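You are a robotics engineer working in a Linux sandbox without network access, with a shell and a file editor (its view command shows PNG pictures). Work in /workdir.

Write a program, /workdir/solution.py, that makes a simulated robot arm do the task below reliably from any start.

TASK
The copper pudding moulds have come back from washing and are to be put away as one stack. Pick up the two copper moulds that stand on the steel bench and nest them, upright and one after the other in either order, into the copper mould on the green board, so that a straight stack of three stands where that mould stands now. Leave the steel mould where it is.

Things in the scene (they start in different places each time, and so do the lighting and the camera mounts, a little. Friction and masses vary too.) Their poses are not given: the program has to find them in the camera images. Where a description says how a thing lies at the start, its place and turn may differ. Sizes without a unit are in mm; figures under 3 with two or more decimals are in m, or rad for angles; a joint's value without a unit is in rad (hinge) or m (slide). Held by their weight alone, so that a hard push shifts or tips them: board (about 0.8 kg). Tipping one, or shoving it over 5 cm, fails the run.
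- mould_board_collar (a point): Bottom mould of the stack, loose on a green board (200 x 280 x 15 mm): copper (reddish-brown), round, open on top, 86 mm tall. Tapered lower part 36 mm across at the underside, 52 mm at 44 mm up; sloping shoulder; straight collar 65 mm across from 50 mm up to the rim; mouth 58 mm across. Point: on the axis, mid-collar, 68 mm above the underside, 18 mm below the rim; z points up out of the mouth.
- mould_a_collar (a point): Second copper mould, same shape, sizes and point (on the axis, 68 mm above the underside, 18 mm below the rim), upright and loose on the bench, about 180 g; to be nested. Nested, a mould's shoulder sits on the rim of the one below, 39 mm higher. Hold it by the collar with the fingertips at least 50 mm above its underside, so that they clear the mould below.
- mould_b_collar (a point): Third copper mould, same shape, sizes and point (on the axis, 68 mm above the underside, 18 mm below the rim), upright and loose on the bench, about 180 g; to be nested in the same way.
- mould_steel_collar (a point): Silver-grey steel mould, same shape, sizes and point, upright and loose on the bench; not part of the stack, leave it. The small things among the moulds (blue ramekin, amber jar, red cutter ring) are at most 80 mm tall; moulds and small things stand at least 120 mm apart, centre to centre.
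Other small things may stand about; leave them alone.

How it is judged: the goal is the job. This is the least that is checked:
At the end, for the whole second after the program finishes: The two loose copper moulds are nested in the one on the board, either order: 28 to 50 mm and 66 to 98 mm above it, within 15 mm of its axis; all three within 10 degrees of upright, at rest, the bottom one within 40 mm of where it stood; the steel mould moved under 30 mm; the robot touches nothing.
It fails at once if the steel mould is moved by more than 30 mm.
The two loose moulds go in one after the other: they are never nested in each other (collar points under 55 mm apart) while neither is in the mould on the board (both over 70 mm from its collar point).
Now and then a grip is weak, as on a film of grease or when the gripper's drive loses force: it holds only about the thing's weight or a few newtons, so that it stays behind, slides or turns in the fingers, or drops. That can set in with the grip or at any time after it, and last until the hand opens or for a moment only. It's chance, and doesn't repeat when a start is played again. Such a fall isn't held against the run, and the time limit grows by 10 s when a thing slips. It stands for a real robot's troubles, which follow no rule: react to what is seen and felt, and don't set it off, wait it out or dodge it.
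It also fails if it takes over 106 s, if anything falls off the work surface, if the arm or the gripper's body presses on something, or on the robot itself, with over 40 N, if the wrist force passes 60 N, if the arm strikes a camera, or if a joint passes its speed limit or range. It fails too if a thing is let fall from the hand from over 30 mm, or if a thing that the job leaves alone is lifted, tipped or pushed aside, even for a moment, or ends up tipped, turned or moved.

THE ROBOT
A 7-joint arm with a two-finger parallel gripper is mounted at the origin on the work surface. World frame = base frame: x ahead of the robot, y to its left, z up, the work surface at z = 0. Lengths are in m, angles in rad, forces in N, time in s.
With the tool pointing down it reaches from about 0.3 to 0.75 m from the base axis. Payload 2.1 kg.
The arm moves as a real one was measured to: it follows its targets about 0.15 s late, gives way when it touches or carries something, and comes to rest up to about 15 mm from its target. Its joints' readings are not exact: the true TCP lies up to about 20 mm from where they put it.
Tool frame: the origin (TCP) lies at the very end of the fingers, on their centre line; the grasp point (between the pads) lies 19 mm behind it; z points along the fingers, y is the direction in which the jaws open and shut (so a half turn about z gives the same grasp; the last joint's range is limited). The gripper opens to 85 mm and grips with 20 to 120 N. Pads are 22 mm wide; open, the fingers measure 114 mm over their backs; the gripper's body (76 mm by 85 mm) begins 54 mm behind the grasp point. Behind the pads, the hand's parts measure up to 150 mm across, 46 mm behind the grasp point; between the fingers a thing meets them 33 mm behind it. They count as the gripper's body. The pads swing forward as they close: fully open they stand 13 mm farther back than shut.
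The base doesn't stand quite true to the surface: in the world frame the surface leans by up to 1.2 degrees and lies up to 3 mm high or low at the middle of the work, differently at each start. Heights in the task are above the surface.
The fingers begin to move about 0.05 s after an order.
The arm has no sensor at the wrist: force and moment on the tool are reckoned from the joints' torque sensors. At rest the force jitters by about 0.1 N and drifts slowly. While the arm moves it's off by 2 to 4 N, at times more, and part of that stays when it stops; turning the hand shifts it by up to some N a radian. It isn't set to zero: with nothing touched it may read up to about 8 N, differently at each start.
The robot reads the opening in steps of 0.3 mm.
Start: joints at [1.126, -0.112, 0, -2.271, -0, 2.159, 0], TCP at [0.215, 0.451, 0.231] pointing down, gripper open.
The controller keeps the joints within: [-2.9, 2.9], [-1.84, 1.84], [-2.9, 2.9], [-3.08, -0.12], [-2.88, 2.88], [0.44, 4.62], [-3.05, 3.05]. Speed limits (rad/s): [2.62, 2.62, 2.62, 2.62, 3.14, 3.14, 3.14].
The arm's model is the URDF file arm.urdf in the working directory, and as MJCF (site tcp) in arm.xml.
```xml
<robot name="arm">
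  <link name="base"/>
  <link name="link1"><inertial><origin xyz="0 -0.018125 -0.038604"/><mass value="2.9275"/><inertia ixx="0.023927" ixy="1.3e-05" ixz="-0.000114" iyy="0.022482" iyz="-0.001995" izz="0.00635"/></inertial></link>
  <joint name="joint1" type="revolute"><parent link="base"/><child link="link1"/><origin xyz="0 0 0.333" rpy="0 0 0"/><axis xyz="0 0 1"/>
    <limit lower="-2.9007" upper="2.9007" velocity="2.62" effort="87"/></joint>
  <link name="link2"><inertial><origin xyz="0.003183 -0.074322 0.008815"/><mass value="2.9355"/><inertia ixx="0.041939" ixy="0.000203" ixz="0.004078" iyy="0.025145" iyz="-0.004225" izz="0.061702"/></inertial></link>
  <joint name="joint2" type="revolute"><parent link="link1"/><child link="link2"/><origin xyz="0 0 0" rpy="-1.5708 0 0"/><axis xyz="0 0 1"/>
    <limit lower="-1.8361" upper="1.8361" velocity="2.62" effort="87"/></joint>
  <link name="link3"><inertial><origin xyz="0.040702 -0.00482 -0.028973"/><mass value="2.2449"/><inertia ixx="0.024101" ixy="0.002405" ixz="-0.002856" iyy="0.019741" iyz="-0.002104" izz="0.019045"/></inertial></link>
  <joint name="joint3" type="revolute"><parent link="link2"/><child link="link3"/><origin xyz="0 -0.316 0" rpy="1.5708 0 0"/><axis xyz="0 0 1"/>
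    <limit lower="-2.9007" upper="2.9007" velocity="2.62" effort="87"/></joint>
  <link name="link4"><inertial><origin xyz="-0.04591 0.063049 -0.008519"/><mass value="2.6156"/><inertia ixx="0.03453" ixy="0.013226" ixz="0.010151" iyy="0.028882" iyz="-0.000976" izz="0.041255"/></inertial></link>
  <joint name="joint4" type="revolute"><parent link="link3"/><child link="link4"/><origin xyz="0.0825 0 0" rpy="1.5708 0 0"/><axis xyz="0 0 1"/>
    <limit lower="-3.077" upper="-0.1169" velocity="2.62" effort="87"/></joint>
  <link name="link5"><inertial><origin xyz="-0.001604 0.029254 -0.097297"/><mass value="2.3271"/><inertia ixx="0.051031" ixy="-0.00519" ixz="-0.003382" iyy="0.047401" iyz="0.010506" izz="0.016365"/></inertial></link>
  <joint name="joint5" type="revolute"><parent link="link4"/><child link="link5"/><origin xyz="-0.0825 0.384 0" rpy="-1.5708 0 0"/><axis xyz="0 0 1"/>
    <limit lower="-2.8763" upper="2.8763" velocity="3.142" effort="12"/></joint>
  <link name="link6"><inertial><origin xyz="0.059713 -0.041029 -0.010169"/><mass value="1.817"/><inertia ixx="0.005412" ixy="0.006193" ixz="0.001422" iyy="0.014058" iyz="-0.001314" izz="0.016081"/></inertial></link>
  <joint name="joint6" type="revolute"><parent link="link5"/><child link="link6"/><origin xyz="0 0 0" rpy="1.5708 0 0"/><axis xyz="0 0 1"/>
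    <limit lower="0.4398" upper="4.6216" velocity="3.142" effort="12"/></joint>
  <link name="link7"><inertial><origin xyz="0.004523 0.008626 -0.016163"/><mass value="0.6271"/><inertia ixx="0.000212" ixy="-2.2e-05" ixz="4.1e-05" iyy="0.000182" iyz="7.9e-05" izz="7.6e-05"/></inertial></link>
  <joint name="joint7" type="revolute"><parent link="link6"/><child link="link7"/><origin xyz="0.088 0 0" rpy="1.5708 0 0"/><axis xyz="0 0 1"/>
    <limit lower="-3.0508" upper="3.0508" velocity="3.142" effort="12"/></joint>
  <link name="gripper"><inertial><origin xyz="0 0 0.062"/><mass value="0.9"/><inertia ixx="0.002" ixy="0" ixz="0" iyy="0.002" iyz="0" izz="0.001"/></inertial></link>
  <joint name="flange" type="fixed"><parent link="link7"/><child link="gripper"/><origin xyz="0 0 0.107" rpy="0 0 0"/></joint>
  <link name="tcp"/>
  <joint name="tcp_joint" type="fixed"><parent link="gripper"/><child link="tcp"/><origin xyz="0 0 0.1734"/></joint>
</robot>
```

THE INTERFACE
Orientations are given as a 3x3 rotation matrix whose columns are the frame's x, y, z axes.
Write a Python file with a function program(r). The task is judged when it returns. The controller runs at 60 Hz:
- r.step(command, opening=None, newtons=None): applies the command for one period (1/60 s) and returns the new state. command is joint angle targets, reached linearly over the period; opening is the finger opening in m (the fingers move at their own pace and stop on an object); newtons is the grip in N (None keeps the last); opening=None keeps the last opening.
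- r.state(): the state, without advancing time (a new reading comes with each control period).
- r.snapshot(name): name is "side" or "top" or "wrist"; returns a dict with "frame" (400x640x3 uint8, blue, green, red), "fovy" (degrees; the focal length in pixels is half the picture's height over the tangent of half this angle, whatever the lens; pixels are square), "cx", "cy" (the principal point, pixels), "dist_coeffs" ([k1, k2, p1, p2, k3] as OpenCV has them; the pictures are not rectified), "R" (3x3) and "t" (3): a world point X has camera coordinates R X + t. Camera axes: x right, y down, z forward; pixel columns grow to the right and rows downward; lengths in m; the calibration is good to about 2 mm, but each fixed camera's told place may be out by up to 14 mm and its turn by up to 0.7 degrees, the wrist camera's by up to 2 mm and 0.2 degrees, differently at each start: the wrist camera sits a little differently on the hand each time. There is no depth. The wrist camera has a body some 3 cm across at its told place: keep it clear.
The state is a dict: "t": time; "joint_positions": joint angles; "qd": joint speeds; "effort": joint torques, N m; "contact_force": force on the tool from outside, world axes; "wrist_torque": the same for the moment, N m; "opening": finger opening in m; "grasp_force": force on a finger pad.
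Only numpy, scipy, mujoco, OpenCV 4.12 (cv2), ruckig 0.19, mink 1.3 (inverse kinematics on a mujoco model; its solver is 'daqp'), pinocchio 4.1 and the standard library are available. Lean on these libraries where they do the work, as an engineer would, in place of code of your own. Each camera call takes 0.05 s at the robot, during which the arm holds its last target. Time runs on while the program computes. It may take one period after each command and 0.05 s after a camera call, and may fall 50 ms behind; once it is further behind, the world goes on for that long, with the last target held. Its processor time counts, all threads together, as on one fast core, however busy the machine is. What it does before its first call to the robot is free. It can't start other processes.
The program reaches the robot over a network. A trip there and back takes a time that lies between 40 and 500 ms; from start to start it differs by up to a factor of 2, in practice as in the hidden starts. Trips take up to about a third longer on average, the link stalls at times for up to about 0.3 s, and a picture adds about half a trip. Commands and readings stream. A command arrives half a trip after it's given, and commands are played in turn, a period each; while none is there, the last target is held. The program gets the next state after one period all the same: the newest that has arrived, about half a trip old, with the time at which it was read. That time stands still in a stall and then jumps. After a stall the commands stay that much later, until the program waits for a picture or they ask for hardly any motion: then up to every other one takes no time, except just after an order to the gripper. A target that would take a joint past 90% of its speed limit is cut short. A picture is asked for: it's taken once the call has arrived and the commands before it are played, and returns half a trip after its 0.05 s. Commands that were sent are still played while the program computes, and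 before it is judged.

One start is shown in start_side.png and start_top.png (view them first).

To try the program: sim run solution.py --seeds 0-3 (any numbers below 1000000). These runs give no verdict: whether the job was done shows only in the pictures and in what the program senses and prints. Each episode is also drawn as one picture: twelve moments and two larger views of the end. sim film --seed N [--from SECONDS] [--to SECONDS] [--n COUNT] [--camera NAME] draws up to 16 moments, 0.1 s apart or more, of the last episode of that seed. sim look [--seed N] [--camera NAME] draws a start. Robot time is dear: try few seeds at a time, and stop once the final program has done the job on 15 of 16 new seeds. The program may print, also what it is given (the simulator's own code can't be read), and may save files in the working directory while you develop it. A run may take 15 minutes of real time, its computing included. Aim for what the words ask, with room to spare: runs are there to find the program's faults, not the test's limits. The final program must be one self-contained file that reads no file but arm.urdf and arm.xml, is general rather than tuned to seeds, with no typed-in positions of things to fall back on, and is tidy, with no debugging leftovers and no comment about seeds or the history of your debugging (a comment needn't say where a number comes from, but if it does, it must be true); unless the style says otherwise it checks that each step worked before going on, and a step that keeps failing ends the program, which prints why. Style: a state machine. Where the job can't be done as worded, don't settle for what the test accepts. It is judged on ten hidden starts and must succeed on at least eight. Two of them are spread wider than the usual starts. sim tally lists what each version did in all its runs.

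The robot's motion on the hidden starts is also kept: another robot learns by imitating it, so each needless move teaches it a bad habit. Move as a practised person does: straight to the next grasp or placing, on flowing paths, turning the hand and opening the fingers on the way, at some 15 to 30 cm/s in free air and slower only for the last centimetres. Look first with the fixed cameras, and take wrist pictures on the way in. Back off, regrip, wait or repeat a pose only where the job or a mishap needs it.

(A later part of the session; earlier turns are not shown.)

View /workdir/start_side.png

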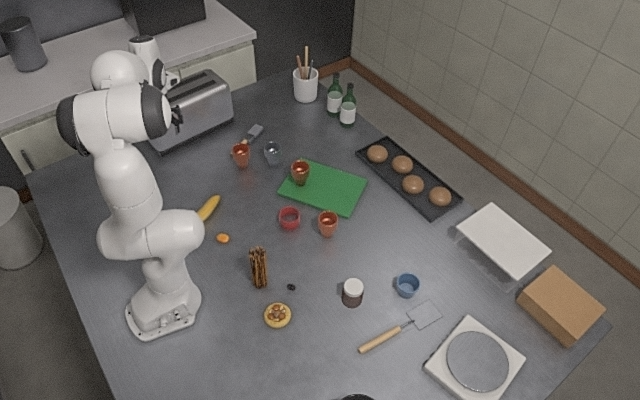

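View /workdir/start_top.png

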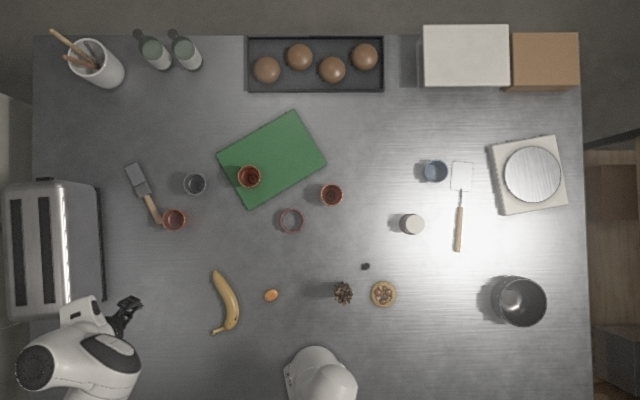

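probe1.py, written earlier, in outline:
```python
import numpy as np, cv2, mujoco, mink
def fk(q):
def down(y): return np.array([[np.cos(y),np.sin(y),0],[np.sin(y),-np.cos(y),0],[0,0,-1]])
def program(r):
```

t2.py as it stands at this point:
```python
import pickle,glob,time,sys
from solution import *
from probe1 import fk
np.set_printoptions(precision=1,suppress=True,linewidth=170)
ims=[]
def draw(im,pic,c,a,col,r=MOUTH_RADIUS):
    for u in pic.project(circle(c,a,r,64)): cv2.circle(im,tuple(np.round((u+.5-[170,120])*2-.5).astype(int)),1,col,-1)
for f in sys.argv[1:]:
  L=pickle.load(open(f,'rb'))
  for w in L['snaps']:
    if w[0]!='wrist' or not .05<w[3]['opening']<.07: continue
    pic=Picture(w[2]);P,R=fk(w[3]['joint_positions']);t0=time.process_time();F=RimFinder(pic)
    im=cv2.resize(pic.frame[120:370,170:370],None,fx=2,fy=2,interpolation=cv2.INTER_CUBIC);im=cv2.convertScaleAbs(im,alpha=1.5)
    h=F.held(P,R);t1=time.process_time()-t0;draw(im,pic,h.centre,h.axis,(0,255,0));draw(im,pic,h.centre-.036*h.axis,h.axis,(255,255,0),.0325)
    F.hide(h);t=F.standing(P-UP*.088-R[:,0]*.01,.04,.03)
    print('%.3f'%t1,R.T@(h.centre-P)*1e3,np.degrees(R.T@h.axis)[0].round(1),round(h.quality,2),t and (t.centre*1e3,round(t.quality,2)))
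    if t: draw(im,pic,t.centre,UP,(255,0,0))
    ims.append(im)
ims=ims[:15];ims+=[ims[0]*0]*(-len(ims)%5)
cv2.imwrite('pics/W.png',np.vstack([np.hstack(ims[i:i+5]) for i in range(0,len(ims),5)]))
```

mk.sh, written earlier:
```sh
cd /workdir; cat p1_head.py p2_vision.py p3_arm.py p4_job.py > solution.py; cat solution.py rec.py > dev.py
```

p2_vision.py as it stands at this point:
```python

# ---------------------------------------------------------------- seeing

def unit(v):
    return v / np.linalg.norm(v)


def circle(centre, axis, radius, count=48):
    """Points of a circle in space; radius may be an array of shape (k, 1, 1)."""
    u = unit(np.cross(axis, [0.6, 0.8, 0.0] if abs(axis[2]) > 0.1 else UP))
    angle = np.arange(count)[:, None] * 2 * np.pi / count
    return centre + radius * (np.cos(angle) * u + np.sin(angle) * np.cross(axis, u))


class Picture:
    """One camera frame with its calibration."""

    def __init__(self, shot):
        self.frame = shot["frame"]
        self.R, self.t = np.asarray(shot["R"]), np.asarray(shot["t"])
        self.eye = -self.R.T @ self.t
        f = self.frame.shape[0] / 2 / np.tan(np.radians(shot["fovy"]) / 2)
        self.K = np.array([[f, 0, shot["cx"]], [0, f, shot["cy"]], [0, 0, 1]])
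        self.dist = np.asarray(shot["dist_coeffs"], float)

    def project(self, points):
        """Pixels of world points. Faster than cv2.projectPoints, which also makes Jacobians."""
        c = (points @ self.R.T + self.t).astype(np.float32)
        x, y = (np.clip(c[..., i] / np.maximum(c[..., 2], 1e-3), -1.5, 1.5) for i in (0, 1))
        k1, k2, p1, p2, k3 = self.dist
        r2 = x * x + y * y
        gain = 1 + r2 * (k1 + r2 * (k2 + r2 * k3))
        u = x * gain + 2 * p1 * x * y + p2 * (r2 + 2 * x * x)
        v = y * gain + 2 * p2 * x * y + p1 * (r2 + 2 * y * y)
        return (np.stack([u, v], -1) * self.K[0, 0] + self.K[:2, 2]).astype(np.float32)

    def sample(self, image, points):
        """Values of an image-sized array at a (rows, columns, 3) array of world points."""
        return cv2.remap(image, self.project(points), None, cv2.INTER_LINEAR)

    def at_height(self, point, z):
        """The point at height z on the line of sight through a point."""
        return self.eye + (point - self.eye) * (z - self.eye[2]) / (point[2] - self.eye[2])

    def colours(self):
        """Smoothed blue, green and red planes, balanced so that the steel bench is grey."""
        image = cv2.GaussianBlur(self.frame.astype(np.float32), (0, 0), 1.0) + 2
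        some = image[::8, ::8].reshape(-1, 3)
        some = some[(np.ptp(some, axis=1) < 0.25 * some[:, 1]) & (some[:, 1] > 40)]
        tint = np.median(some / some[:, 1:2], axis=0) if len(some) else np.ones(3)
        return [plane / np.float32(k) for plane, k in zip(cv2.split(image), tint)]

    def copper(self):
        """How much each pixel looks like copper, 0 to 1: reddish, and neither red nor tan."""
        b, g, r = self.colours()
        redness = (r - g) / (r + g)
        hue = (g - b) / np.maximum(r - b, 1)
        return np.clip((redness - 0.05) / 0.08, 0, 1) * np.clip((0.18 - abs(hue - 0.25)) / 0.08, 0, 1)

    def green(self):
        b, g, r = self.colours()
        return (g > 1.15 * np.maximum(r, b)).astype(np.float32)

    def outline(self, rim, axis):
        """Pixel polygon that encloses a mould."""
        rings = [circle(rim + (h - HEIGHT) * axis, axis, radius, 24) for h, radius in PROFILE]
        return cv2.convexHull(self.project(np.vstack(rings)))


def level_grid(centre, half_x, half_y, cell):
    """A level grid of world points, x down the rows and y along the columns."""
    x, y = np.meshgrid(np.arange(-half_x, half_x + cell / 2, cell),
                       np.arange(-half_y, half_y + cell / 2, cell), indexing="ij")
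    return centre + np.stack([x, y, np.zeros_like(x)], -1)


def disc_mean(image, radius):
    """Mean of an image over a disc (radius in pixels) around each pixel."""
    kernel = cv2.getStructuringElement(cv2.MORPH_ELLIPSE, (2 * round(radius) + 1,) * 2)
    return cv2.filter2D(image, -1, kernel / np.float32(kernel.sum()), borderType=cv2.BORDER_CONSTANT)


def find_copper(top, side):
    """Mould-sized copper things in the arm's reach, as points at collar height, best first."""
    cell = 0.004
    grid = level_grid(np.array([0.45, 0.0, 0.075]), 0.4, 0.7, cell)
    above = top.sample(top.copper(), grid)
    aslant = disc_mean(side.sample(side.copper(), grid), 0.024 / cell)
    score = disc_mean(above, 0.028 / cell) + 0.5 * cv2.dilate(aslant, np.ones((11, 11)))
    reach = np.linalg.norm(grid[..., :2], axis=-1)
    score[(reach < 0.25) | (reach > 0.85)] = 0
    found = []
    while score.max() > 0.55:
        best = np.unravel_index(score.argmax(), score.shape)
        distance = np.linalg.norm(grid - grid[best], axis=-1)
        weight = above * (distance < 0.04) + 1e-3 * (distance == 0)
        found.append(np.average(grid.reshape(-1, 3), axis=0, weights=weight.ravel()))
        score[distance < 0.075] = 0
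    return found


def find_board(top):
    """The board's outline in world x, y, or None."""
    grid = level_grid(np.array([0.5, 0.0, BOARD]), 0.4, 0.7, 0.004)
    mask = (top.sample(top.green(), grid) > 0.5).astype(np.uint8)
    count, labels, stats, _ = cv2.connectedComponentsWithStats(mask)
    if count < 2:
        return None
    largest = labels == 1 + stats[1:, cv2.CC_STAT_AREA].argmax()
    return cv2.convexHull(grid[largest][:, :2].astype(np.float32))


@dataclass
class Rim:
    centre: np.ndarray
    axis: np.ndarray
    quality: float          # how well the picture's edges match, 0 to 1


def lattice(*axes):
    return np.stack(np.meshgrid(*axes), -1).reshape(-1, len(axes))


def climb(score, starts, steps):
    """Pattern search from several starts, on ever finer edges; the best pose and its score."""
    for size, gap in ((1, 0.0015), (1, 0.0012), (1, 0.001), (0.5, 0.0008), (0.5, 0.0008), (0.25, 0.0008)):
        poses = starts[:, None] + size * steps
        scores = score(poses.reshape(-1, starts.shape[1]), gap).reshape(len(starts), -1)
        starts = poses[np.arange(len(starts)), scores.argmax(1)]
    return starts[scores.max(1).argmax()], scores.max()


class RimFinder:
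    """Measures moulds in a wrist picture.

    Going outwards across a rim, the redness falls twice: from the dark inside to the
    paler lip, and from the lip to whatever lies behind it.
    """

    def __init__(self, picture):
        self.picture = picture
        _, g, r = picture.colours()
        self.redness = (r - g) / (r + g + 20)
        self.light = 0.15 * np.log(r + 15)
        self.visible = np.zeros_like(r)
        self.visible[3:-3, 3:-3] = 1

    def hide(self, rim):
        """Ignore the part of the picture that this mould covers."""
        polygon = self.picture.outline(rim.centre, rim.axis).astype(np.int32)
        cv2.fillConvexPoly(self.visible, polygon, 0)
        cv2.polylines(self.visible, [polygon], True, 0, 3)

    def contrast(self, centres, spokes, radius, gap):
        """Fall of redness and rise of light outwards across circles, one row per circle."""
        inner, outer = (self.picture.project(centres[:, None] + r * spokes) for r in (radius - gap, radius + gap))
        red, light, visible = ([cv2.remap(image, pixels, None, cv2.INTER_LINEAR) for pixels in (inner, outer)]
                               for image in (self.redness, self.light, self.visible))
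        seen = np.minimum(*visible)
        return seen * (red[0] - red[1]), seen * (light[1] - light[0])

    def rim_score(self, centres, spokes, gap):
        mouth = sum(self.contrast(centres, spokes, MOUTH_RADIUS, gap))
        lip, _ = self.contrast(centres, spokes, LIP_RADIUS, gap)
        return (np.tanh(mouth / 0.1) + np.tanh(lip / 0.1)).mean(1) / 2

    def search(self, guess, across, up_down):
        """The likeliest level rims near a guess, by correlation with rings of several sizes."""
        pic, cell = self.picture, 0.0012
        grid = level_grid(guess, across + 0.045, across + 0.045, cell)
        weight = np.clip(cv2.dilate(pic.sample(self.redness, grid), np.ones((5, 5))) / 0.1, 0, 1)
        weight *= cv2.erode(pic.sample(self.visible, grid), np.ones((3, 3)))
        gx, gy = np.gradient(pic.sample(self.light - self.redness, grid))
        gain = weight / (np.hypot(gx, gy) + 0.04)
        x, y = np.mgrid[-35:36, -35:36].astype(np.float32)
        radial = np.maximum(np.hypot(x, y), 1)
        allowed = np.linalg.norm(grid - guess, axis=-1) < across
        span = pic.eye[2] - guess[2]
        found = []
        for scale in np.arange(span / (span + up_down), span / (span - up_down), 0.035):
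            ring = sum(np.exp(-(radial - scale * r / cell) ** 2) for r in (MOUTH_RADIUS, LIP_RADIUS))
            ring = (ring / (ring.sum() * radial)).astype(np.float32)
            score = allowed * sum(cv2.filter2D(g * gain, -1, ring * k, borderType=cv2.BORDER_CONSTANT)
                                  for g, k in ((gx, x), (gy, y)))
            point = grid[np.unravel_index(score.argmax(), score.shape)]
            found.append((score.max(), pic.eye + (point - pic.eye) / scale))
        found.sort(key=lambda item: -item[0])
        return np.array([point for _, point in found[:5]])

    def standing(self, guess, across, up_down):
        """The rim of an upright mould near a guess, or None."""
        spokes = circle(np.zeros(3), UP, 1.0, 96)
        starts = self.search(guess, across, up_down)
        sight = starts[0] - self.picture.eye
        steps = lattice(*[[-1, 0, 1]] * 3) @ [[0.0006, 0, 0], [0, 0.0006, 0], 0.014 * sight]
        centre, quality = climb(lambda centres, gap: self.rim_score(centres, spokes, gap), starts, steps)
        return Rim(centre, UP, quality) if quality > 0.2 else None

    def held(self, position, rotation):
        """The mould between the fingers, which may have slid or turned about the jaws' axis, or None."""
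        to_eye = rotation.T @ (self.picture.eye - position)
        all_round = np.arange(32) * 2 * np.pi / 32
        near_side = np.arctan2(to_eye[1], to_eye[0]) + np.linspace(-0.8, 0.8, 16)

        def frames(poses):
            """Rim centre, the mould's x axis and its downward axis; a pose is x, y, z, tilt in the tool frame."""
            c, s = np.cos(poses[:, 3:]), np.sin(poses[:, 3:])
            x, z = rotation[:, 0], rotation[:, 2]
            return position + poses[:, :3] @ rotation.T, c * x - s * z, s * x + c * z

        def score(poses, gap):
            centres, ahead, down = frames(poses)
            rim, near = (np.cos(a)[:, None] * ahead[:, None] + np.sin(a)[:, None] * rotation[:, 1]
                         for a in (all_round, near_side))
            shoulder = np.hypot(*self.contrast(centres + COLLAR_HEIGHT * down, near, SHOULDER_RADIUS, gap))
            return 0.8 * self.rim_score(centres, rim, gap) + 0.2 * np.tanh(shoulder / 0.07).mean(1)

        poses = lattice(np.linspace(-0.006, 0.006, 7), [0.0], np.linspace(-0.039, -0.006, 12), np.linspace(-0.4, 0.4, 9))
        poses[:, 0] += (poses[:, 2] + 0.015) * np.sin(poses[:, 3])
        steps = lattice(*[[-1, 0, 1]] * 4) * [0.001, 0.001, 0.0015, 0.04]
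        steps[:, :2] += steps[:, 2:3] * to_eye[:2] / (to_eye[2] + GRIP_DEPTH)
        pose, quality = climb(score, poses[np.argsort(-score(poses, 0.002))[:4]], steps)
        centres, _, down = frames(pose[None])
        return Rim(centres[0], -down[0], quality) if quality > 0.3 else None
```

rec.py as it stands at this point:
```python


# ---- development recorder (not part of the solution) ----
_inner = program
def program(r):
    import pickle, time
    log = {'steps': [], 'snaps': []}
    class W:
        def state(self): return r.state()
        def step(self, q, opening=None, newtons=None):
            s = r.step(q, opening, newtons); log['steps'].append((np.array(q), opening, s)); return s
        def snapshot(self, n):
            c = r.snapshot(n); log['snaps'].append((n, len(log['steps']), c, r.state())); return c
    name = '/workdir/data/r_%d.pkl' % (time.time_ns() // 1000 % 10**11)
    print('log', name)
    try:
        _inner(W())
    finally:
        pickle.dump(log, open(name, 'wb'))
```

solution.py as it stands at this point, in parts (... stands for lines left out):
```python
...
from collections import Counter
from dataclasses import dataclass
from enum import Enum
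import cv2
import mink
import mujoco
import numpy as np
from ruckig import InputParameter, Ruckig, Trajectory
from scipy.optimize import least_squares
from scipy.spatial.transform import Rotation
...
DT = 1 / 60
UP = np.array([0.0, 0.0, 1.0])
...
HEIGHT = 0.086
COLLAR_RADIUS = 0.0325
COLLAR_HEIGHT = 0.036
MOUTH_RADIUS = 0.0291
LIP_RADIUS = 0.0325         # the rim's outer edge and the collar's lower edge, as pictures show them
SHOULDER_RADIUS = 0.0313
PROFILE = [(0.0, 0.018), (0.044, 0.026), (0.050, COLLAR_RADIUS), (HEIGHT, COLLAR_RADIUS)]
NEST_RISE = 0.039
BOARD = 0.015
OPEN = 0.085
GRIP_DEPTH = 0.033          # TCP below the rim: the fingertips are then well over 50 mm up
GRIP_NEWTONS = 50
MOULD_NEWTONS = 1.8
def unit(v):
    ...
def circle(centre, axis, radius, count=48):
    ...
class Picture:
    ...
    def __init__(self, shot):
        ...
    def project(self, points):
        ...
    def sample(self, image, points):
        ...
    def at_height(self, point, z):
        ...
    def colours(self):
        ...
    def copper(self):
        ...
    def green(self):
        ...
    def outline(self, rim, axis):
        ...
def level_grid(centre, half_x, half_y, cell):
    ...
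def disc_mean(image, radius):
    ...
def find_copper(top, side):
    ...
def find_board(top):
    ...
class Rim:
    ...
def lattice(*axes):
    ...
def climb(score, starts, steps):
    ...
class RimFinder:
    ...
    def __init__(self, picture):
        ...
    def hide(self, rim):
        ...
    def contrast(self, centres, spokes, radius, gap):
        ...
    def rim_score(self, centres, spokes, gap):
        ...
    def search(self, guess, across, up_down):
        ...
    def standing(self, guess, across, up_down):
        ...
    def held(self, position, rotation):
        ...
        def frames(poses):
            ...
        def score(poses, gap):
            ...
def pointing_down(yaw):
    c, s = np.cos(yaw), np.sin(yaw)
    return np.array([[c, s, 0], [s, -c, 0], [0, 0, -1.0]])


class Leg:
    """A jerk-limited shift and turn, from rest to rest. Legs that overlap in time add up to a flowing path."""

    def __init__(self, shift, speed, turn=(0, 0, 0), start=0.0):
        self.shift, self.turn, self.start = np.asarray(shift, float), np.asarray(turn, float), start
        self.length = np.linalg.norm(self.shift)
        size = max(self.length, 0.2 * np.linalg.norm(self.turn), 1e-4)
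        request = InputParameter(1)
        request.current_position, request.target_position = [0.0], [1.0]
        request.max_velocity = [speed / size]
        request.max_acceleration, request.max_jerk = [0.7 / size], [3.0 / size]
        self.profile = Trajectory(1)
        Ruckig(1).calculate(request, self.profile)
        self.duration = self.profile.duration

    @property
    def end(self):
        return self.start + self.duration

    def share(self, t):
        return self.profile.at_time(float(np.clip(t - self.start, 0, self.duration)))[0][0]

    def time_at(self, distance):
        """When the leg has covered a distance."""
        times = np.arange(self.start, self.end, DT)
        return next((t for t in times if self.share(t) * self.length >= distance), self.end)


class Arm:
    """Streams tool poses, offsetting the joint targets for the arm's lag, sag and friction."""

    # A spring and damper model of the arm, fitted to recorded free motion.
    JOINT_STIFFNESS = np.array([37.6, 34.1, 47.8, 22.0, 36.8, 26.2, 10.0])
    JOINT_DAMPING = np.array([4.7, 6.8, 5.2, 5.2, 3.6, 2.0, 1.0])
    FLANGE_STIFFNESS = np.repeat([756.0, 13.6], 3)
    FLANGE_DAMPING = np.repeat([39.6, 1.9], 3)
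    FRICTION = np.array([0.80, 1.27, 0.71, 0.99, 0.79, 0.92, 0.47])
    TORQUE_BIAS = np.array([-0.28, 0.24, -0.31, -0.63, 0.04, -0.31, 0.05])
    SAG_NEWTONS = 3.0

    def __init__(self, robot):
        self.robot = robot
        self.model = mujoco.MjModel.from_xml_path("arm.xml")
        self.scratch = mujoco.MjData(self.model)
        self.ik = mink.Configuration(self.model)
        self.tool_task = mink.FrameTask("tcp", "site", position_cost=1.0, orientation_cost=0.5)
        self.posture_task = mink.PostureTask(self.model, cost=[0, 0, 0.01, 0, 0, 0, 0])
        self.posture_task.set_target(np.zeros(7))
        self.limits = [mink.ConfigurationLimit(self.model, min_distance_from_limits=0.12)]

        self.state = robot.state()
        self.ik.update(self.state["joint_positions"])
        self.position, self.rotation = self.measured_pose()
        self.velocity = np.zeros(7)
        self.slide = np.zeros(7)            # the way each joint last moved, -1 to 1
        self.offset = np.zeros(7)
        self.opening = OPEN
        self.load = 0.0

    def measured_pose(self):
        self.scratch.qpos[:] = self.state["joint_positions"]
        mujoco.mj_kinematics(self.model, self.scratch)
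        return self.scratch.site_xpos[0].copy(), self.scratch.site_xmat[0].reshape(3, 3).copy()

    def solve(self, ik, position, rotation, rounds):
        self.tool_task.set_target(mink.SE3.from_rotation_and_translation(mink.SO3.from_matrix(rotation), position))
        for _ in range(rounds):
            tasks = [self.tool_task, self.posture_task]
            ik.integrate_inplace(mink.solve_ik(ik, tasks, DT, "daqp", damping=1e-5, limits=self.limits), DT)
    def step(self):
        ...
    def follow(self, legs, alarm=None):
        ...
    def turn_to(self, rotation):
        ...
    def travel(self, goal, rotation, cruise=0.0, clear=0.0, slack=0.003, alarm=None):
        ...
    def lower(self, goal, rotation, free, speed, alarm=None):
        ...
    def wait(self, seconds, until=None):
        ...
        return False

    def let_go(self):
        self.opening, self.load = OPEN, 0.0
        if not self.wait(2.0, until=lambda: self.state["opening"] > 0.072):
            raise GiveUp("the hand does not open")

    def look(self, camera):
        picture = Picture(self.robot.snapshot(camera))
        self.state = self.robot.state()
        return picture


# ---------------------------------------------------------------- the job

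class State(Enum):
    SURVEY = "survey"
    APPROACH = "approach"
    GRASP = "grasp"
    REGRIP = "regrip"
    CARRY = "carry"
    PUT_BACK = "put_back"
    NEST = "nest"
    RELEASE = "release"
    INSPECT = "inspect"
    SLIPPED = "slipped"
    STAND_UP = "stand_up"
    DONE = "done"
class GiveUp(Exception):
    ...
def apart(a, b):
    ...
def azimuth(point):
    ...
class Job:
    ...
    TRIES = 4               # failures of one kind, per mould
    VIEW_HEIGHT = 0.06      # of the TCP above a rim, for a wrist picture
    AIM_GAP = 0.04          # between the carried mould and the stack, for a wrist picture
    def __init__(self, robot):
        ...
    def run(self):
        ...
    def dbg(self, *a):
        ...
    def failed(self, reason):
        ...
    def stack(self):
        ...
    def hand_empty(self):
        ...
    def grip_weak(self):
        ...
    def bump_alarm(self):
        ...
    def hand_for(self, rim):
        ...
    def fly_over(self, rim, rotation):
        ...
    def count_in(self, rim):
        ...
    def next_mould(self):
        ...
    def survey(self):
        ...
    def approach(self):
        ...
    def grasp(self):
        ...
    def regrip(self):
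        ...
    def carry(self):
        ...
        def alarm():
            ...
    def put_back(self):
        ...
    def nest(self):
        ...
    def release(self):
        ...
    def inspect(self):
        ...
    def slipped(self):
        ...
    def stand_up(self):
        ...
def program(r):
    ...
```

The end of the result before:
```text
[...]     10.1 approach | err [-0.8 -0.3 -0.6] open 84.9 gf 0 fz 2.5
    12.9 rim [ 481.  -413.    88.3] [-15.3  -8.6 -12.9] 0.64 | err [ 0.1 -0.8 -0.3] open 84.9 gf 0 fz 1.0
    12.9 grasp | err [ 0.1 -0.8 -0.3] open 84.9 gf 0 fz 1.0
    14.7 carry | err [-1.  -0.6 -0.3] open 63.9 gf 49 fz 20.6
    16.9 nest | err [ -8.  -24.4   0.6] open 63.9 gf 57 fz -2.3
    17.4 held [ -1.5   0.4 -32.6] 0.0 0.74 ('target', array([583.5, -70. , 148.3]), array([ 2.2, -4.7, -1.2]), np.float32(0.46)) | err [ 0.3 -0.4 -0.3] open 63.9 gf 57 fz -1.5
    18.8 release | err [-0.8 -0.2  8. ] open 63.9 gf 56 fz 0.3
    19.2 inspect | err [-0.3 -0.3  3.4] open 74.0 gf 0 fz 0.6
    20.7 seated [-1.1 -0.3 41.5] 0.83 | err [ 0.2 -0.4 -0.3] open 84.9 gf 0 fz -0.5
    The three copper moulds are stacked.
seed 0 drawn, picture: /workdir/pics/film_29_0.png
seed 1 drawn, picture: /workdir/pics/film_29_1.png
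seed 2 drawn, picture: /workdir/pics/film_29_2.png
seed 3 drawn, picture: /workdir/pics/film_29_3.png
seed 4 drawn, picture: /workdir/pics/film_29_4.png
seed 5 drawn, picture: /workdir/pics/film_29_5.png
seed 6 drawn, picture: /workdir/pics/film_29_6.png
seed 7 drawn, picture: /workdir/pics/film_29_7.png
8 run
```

```bash
cd /workdir; cat > cal.py <<'E'
import pickle,glob
from solution import *
from probe1 import fk
np.set_printoptions(precision=4,suppress=True,linewidth=170)
G=[]
for f in sorted(glob.glob('old/r_1475*.pkl')+glob.glob('data/r_157*')):
    L=pickle.load(open(f,'rb'));W=[s for s in L['snaps'] if s[0]=='wrist'];T=Picture(L['snaps'][0][2])
    F=find_copper(T,Picture(L['snaps'][1][2]));B=find_board(T)
    F=[np.append(T.at_height(p,.09)[:2],.101) if cv2.pointPolygonTest(B,tuple(p[:2]),True)>0 else np.append(p[:2],.086) for p in F]
    obs=[[] for _ in F];n=0
    for i,w in enumerate(W):
        q=w[3]['joint_positions'];P,R=fk(q);k=np.argmin([apart(p,P) for p in F]);pic=Picture(w[2]);Fi=RimFinder(pic);lev=0
        if '1475' in f:
            if i%3==0: continue
        else: lev=[0,0,1,0,1,2][i]
        if w[3]['opening']<.07: Fi.hide(Fi.held(P,R))
        r=Fi.standing(F[k]+[0,0,.039*lev+.005],.055,.02)
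        if r: obs[k].append((q,R.T@(r.centre-P),lev))
    G+=[(p,o) for p,o in zip(F,obs) if o]
def res(d,show=False):
    out=[d/.03];A=[];Bb=[]
    for p,o in G:
        X=np.array([(lambda P,R:P+R@v)(*fk(q+d))-UP*.039*l for q,v,l in o])
        A.append(X.mean(0)-p);out.append(A[-1]/[.012,.012,.006]);Bb+=list(X-X.mean(0)) if len(o)>1 else [];out.append(((X-X.mean(0))/[.0006,.0006,.002]).ravel())
    if show: print('abs',np.mean(A,0),np.std(A,0),'rel',np.std(Bb,0))
    return np.concatenate(out)
res(np.zeros(7),1);x=least_squares(res,np.zeros(7),loss='soft_l1');print(x.x,np.sqrt(np.diag(np.linalg.inv(x.jac.T@x.jac))));res(x.x,1)
q=G[-1][1][0][0];print(Rotation.from_matrix(fk(q)[1].T@fk(q+x.x)[1]).as_rotvec(),fk(q+x.x)[0]-fk(q)[0])
E
python cal.py; python t2.py data/r_157[5-6]*
```

View /workdir/pics/W.png

View /workdir/pics/film_29_4.png

```text
abs [ 0.0078 -0.0107  0.0073] [0.0074 0.0077 0.0047] rel [0.0008 0.0013 0.001 ]
[ 0.0103  0.004  -0.0009 -0.0065  0.0244 -0.0182 -0.0528] [0.0139 0.0059 0.0125 0.0074 0.0027 0.0032 0.0247]
abs [-0.0009 -0.0004  0.0004] [0.0055 0.0063 0.0045] rel [0.0004 0.0004 0.0009]
[ 0.0211 -0.0277 -0.0485] [-0.0121  0.0062 -0.0072]
0.041 [  1.    1.6 -25.5] 0.6 0.55 (array([622.9,  59.4, 108.5]), np.float32(0.49))
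0.040 [  0.8   1.9 -25.9] 0.6 0.53 (array([623. ,  59. , 147.2]), np.float32(0.44))
0.040 [ -0.2   1.  -28.9] 0.6 0.61 (array([592.7, -52.6, 107.8]), np.float32(0.51))
0.038 [ -2.2   1.1 -30. ] 1.1 0.61 (array([592.4, -53.3, 149. ]), np.float32(0.46))
0.056 [ -1.5  -0.4 -31.9] -0.6 0.65 (array([726.4, -66.7, 109.6]), np.float32(0.58))
0.055 [ -1.5  -0.1 -33.4] -0.0 0.66 (array([726.3, -67.2, 148. ]), np.float32(0.46))
0.058 [ -0.9   0.7 -31.9] -1.1 0.7 (array([584.4, -69.2, 109.5]), np.float32(0.55))
0.055 [ -1.5   0.4 -32.6] 0.0 0.74 (array([583.4, -69.9, 148.8]), np.float32(0.46))
```

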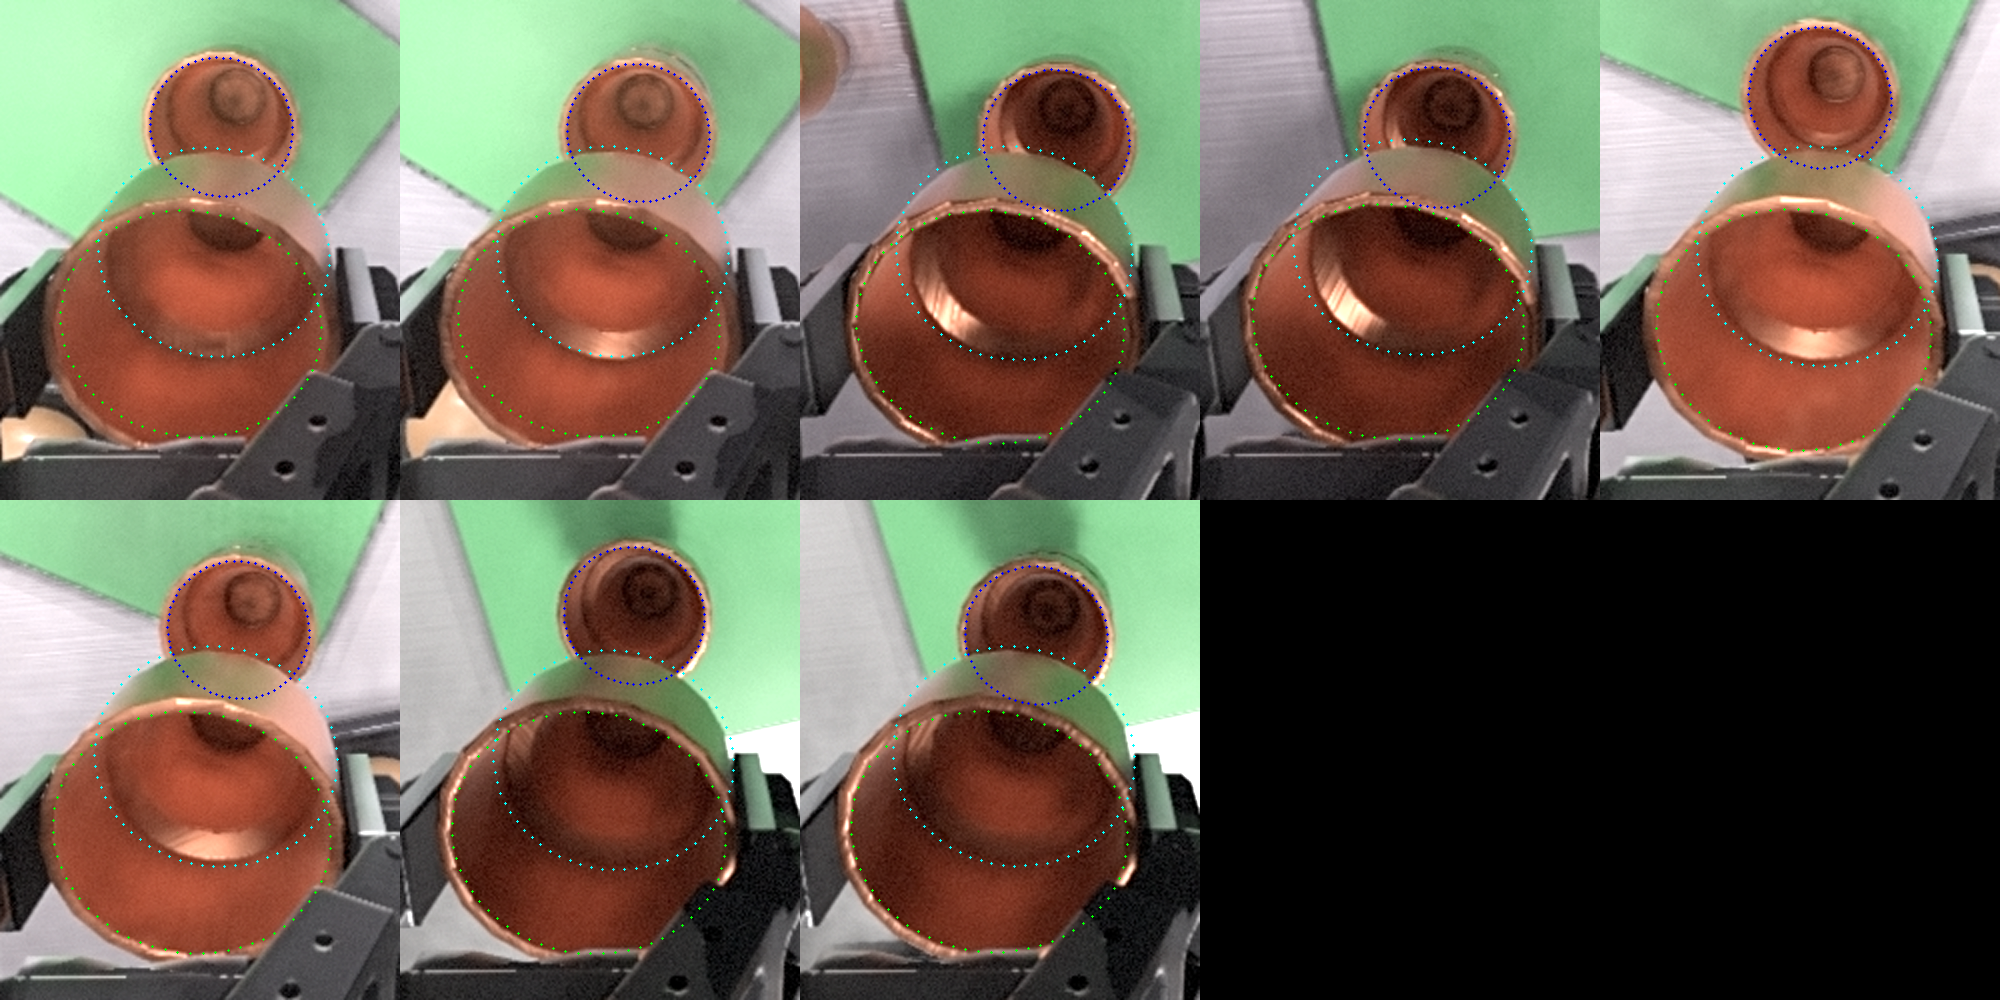

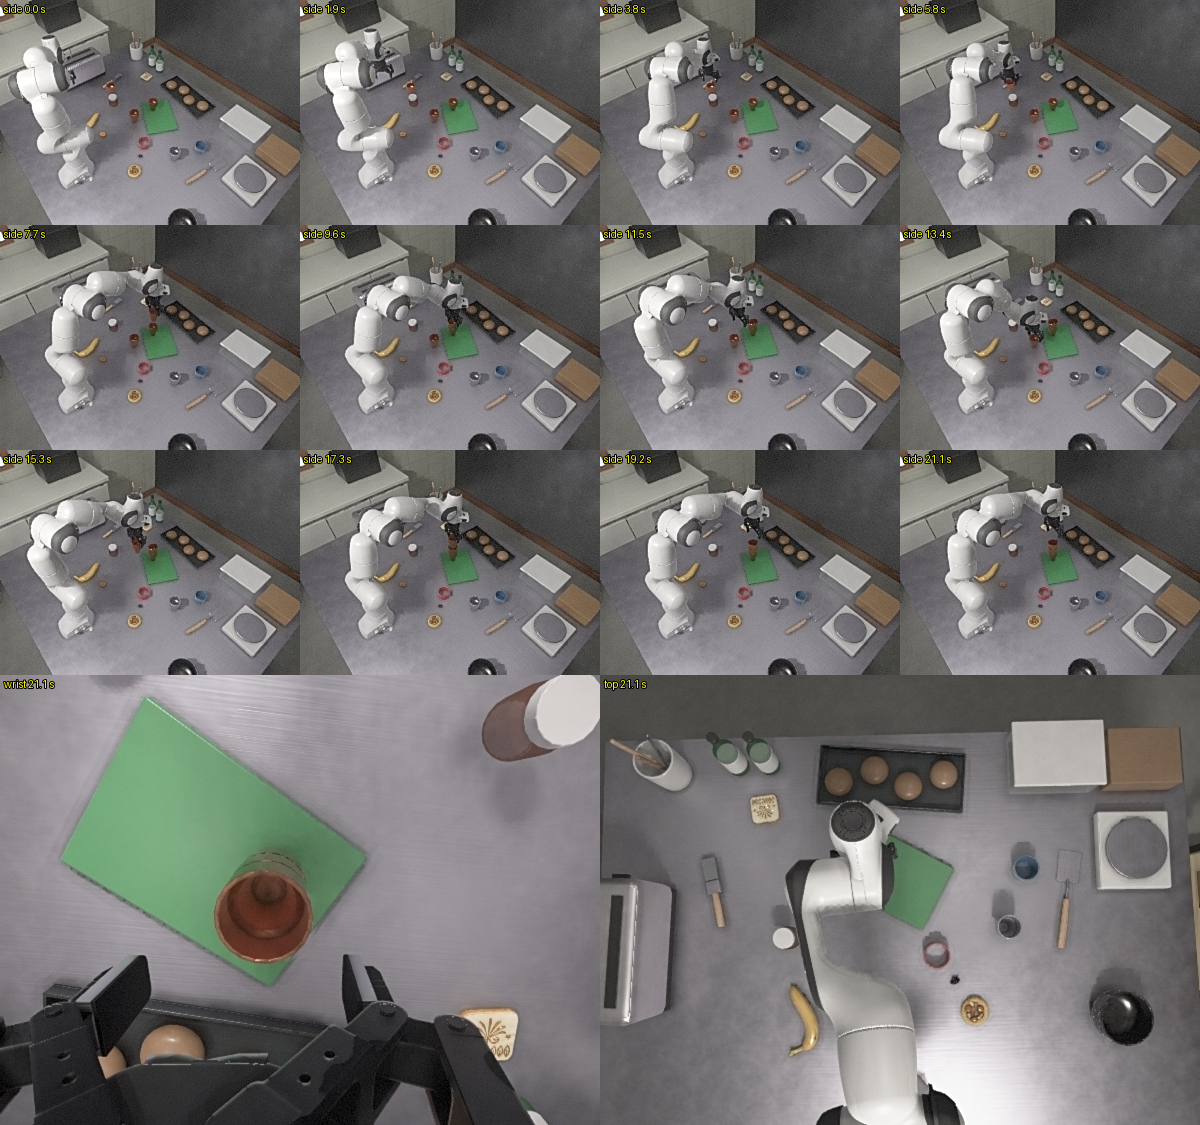

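```bash
cd /workdir; sed -i 's|out=\[d/.03\]|out=[d/[.02,.02,.02,.02,.03,.03,.008]]|' cal.py; python cal.py
python - <<'E'
s=open('p2_vision.py').read()
s=s.replace("all_round = np.arange(32) * 2 * np.pi / 32\n","in_view = np.linspace(0.6, 2 * np.pi - 1.2, 32)      # the hand hides the rest of the rim\n").replace("(all_round, near_side)","(in_view, near_side)")
s=s.replace("pose, quality = climb(score, poses[np.argsort(-score(poses, 0.002))[:4]], steps)","starts = np.vstack([poses[np.argsort(-score(poses, 0.002))[:4]], [0, 0, -GRIP_DEPTH, 0]])\n        pose, quality = climb(score, starts, steps)")
open('p2_vision.py','w').write(s)
E
sh mk.sh; python t2.py data/r_157*
```

```text
abs [ 0.0078 -0.0107  0.0073] [0.0074 0.0077 0.0047] rel [0.0008 0.0013 0.001 ]
[ 0.0185  0.003  -0.0079 -0.0081  0.021  -0.0159 -0.0089] [0.0121 0.0056 0.0109 0.007  0.0021 0.0029 0.0131]
abs [-0.001  -0.0007  0.0006] [0.0054 0.0065 0.0045] rel [0.0004 0.0005 0.0009]
[ 0.0148 -0.0265 -0.0084] [-0.012   0.0063 -0.007 ]
0.062 [ -1.8  -2.3 -35.6] -0.6 0.63 (array([574.9, -82.9, 108.6]), np.float32(0.57))
0.045 [ -0.2   1.2 -29.2] -2.3 0.63 (array([573.5, -83.5, 146.3]), np.float32(0.52))
0.050 [ -0.    0.8 -30. ] -1.1 0.72 (array([613.5, 123.2, 113. ]), np.float32(0.53))
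0.043 [ -1.5   0.3 -31.9] -0.6 0.72 (array([613.4, 122.7, 154.7]), np.float32(0.47))
0.046 [ -0.5  -0.1 -32.6] -0.6 0.73 (array([476.8, -88.8, 107.8]), np.float32(0.49))
0.045 [ -1.    0.3 -32.2] -0.6 0.72 (array([476.9, -90. , 144.7]), np.float32(0.45))
0.048 [ -1.    0.7 -31.5] -0.6 0.59 (array([622.9,  59.4, 108.5]), np.float32(0.49))
0.044 [ -1.8  -0.2 -34.1] 0.0 0.59 (array([623. ,  59.3, 148.8]), np.float32(0.44))
0.042 [ -1.   -0.5 -31.5] 0.0 0.76 (array([592.8, -52.5, 107.2]), np.float32(0.51))
0.044 [ -3.   -0.5 -33.4] 0.6 0.74 (array([592.6, -53.5, 146.8]), np.float32(0.46))
0.041 [ -1.8  -0.9 -33. ] -0.6 0.67 (array([726.5, -66.5, 110.4]), np.float32(0.58))
0.044 [ -1.5  -0.6 -34.1] -0.0 0.69 (array([726.3, -67.4, 147.7]), np.float32(0.46))
0.041 [ -1.    0.6 -32.6] -1.1 0.8 (array([584.4, -69.2, 109.5]), np.float32(0.56))
0.041 [ -1.7   0.3 -33.4] 0.0 0.81 (array([583.4, -69.9, 148.8]), np.float32(0.46))
```

```bash
cd /workdir; python - <<'E'
s=open('p3_arm.py').read()
s=s.replace('''    SAG_NEWTONS = 3.0
''','''    SAG_NEWTONS = 3.0
    # True joint angles less their readings, fitted to wrist pictures of standing moulds.
    READING_ERROR = np.array([0.0185, 0.003, -0.008, -0.008, 0.021, -0.016, -0.009])
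''')
s=s.replace('''        self.scratch =''','''        self.model.qpos0[:] = -self.READING_ERROR
        self.scratch =''')
s=s.replace('''    def measured_pose(self):
        self.scratch.qpos[:] = self.state["joint_positions"]
        mujoco.mj_kinematics(self.model, self.scratch)
        return self.scratch.site_xpos[0].copy(), self.scratch.site_xmat[0].reshape(3, 3).copy()
''','''    def pose_at(self, readings):
        self.scratch.qpos[:] = readings
        mujoco.mj_kinematics(self.model, self.scratch)
        return self.scratch.site_xpos[0].copy(), self.scratch.site_xmat[0].reshape(3, 3).copy()

    def measured_pose(self):
        return self.pose_at(self.state["joint_positions"])
''')
i=s.index("    def look(self")
s=s[:i]+'''    def look(self, camera):
        shot = dict(self.robot.snapshot(camera))
        self.state = self.robot.state()
        if camera == "wrist":
            # Its told pose takes the joint readings at face value.
            told_at, told = self.pose_at(self.state["joint_positions"] - self.READING_ERROR)
            position, rotation = self.measured_pose()
            to_camera = shot["R"] @ told @ rotation.T
            shot["t"] = shot["t"] + shot["R"] @ told_at - to_camera @ position
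            shot["R"] = to_camera
        return Picture(shot)

'''
open('p3_arm.py','w').write(s)
E
sed -i 's/time.time_ns() \/\/ 1000 % 10\*\*11)/time.time_ns() \/\/ 10**9 % 10**5 * 1000 + int(np.random.default_rng().integers(1000)))/' rec.py
cat > drop.py <<'E'


# ---- development: open the fingers briefly in mid-carry ----
_inner2 = program
def program(r):
    rng = np.random.default_rng(); when = int(rng.uniform(*DROP_AT) * 60); n = [0, 0]
    class W:
        state = staticmethod(r.state); snapshot = staticmethod(r.snapshot)
        def step(self, q, opening=None, newtons=None):
            if n[0] or r.state()['grasp_force'] > 20: n[0] += 1
            if n[0] == when: print('DROP', when / 60)
            if when <= n[0] < when + 16: opening = 0.072
            return r.step(q, opening, newtons)
    _inner2(W())
E
sh mk.sh; mv data/r_* old/; (cat solution.py; echo "DROP_AT=(0.8,1.3)"; cat drop.py rec.py) > devd.py; sim run devd.py --seeds 8-10
```

```text
seed 8: ran (24.41 s, 0.4 s of it while the program computed)
  peaks (forces smoothed over 0.04 s; joint_speed as a share of its limit): {'wrist_N': 9.1, 'joint_speed': 0.36}
  printed:
    log /workdir/data/r_15935200.pkl
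    0.0 survey | err [0. 0. 0.] open 85.4 gf 0 fz 2.7
    0.6 approach | err [-0. -0. -0.] open 85.4 gf 0 fz 2.7
    3.1 rim [601.4 361.7  83.8] [-1.1  7.4 -2.2] 0.68 | err [-0.9 -1.5 -1. ] open 84.9 gf 0 fz 4.1
    3.1 grasp | err [-0.9 -1.5 -1. ] open 84.9 gf 0 fz 4.1
    4.8 carry | err [-0.8  0.5 -0. ] open 64.4 gf 58 fz 1.9
    5.4 s: the grip gave way
    5.8 carry | err [-0.4  1.   1.8] open 62.5 gf 63 fz -1.2
    DROP 1.0666666666666667
    6.4 s: the grip gave way
    6.5 slipped | err [ 0.5  3.5 -0.8] open 53.0 gf 0 fz 2.3
    6.5 s: the mould slipped out of the hand
    6.5 approach | err [ 0.5  3.5 -0.8] open 53.0 gf 0 fz 2.3
    7.5 rim [606.  355.9  83.4] [ 4.6 -5.8 -0.4] 0.69 | err [-0.1  1.6  0.1] open 84.9 gf 0 fz 1.5
    7.5 grasp | err [-0.1  1.6  0.1] open 84.9 gf 0 fz 1.5
    9.2 carry | err [-0.3 -0.9 -0.3] open 62.8 gf 46 fz 32.7
    11.0 nest | err [-12.2  39.9   1. ] open 62.5 gf 59 fz 1.8
    11.7 held [  1.2  -0.  -31.1] 2.3 0.66 ('target', array([674.9,  73.2, 100.9]), array([-0.7,  0.8,  2.1]), np.float32(0.55)) | err [0.  1.3 0.5] open 62.5 gf 59 fz 1.1
    13.2 release | err [-0.6  0.5  6.4] open 62.5 gf 59 fz 1.5
    13.9 seated [-0.1  0.2 38.4] 0.74 | err [-0.7  0.5  0. ] open 84.9 gf 0 fz 3.8
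    13.9 approach | err [-0.7  0.5  0. ] open 84.9 gf 0 fz 3.8
    15.8 rim [544.2 162.6  83.4] [ 0.9 -1.2 -0.4] 0.74 | err [-0.1  0.3 -0.1] open 84.9 gf 0 fz 2.7
    15.8 grasp | err [-0.1  0.3 -0.1] open 84.9 gf 0 fz 2.7
    17.5 carry | err [-0.8 -0.1 -0.5] open 64.7 gf 42 fz 43.1
    19.3 nest | err [-18.9  12.   -0. ] open 64.4 gf 56 fz 0.6
    19.8 held [ -0.4   0.8 -35.6] 1.7 0.69 ('target', array([675.3,  73.5, 138.8]), array([ 0.5,  0.1, -0.5]), np.float32(0.54)) | err [ 0.9 -0.1  1.1] open 64.4 gf 56 fz 0.8
    21.2 release | err [-0.5 -0.2  6.6] open 64.4 gf 56 fz 2.8
    21.5 inspect | err [-0.2 -0.   4. ] open 72.3 gf 0 fz 2.6
    22.9 seated [ 1.  -0.3 38.6] 0.82 | err [ 0.4  0.4 -0.3] open 84.9 gf 0 fz 1.9
    The three copper moulds are stacked.
seed 9: ran (36.78 s, 0.24 s of it while the program computed)
  peaks (forces smoothed over 0.04 s; joint_speed as a share of its limit): {'wrist_N': 9.19, 'joint_speed': 0.3}
  printed:
    log /workdir/data/r_15935791.pkl
    0.0 survey | err [0. 0. 0.] open 85.4 gf 0 fz -1.0
    0.8 approach | err [ 0. -0. -0.] open 85.4 gf 0 fz -1.0
    3.6 rim [527.1  67.4  84.8] [-13.   -6.2  -1.2] 0.55 | err [ 0.6 -0.  -0.5] open 84.9 gf 0 fz -2.1
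    3.6 grasp | err [ 0.6 -0.  -0.5] open 84.9 gf 0 fz -2.1
    5.5 carry | err [-0.2 -0.4  0.1] open 64.4 gf 57 fz -1.0
    DROP 1.0333333333333334
    7.3 s: the grip gave way
    7.3 slipped | err [-7.1 18.3  2.3] open 47.8 gf 0 fz -2.7
    7.3 s: the mould slipped out of the hand
    7.3 inspect | err [-7.1 18.3  2.3] open 47.8 gf 0 fz -2.7
    9.0 s: the mould is not nested
    9.0 survey | err [ 0.6 -0.6 -0.6] open 84.9 gf 0 fz -4.0
    13.2 approach | err [ 0.6  0.6 -0.5] open 84.9 gf 0 fz -1.1
    16.1 s: no upright mould where one was expected
    16.1 stand_up | err [ 0.7 -0.3 -0.7] open 84.9 gf 0 fz -1.5
    16.1 survey | err [ 0.7 -0.3 -0.7] open 84.9 gf 0 fz -1.5
    19.6 approach | err [ 0.4  0.8 -0.6] open 84.9 gf 0 fz -1.6
    22.5 s: no upright mould where one was expected
    22.5 stand_up | err [ 0.6 -0.4 -0.7] open 84.9 gf 0 fz -2.0
    22.5 survey | err [ 0.6 -0.4 -0.7] open 84.9 gf 0 fz -2.0
    26.0 approach | err [ 0.4  0.8 -0.6] open 84.9 gf 0 fz -2.2
    28.9 s: no upright mould where one was expected
    28.9 stand_up | err [ 0.7 -0.3 -0.7] open 84.9 gf 0 fz -1.7
    28.9 survey | err [ 0.7 -0.3 -0.7] open 84.9 gf 0 fz -1.7
    32.3 approach | err [ 0.4  0.8 -0.6] open 84.9 gf 0 fz -3.0
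    35.2 s: no upright mould where one was expected
    Giving up: no upright mould where one was expected, 4 times.
seed 10: ran (32.46 s, 0.49 s of it while the program computed)
  peaks (forces smoothed over 0.04 s; joint_speed as a share of its limit): {'wrist_N': 9.59, 'joint_speed': 0.3}
  printed:
    log /workdir/data/r_15935459.pkl
    0.0 survey | err [0. 0. 0.] open 85.4 gf 0 fz 2.9
    0.5 approach | err [ 0. -0.  0.] open 85.4 gf 0 fz 2.9
    3.0 rim [587.3 330.4  88.6] [ 4.1 -5.8  2.6] 0.67 | err [0.1 0.8 0. ] open 84.9 gf 0 fz 3.9
    3.0 grasp | err [0.1 0.8 0. ] open 84.9 gf 0 fz 3.9
    4.8 carry | err [-0.2 -0.5 -0. ] open 62.5 gf 59 fz 4.1
    DROP 1.0166666666666666
    6.9 s: the grip gave way
    6.9 slipped | err [-13.9  86.5   2.3] open 9.8 gf 0 fz 2.5
    6.9 s: the mould slipped out of the hand
    6.9 approach | err [-13.9  86.5   2.3] open 9.8 gf 0 fz 2.5
    9.4 s: no upright mould where one was expected
    9.4 stand_up | err [0.2 0.5 0.1] open 84.9 gf 0 fz 1.1
    9.4 survey | err [0.2 0.5 0.1] open 84.9 gf 0 fz 1.1
    12.1 approach | err [-0.1 -0.  -0.2] open 84.9 gf 0 fz 3.0
    14.8 rim [610.8 189.7  86.4] [ 0.6 -0.  -2.3] 0.67 | err [ 0.3  0.5 -0.1] open 84.9 gf 0 fz 2.7
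    14.8 grasp | err [ 0.3  0.5 -0.1] open 84.9 gf 0 fz 2.7
    16.6 carry | err [-0.3 -0.2  0. ] open 62.5 gf 59 fz 3.7
    18.8 nest | err [-0.8  6.2  0.5] open 62.5 gf 59 fz 1.2
    19.1 held [ -0.    2.4 -32.6] 0.6 0.67 ('target', array([ 645.5, -147.8,  100. ]), array([-3.8,  2.4, -1.4]), np.float32(0.58)) | err [ 0.2 -0.4  0.4] open 62.5 gf 59 fz 1.2
    20.6 release | err [-0.6 -0.2  7. ] open 62.5 gf 59 fz 3.9
    21.3 seated [ 0.2  0.2 38.5] 0.64 | err [-0.9 -0.1 -0.2] open 84.9 gf 0 fz 4.2
    21.3 approach | err [-0.9 -0.1 -0.2] open 84.9 gf 0 fz 4.2
    23.6 rim [ 388.2 -328.6   84.5] [-0.  -1.3 -1.8] 0.69 | err [-0.8  0.6 -0.7] open 84.9 gf 0 fz 4.5
    23.6 grasp | err [-0.8  0.6 -0.7] open 84.9 gf 0 fz 4.5
    25.3 carry | err [-0.6 -0.6 -0.2] open 64.7 gf 57 fz 3.2
    27.4 nest | err [-20.5 -15.    0.6] open 64.7 gf 56 fz 0.8
    27.9 held [ -0.7   1.5 -34.9] 1.7 0.66 ('target', array([ 646.2, -147.8,  139.7]), array([ 0.5, -0.2,  1.2]), np.float32(0.52)) | err [ 0.5 -0.8  0.1] open 64.7 gf 56 fz 1.2
    29.3 release | err [-0.7 -0.7  6.4] open 64.7 gf 56 fz 3.2
    29.6 inspect | err [-0.2 -0.5  3.1] open 72.6 gf 0 fz 4.8
    31.0 seated [ 0.4 -0.8 39.4] 0.74 | err [ 0.3 -0.2 -0.3] open 84.9 gf 0 fz 2.3
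    The three copper moulds are stacked.
seed 8 drawn, picture: /workdir/pics/film_32_8.png
seed 9 drawn, picture: /workdir/pics/film_32_9.png
seed 10 drawn, picture: /workdir/pics/film_32_10.png
3 run
```

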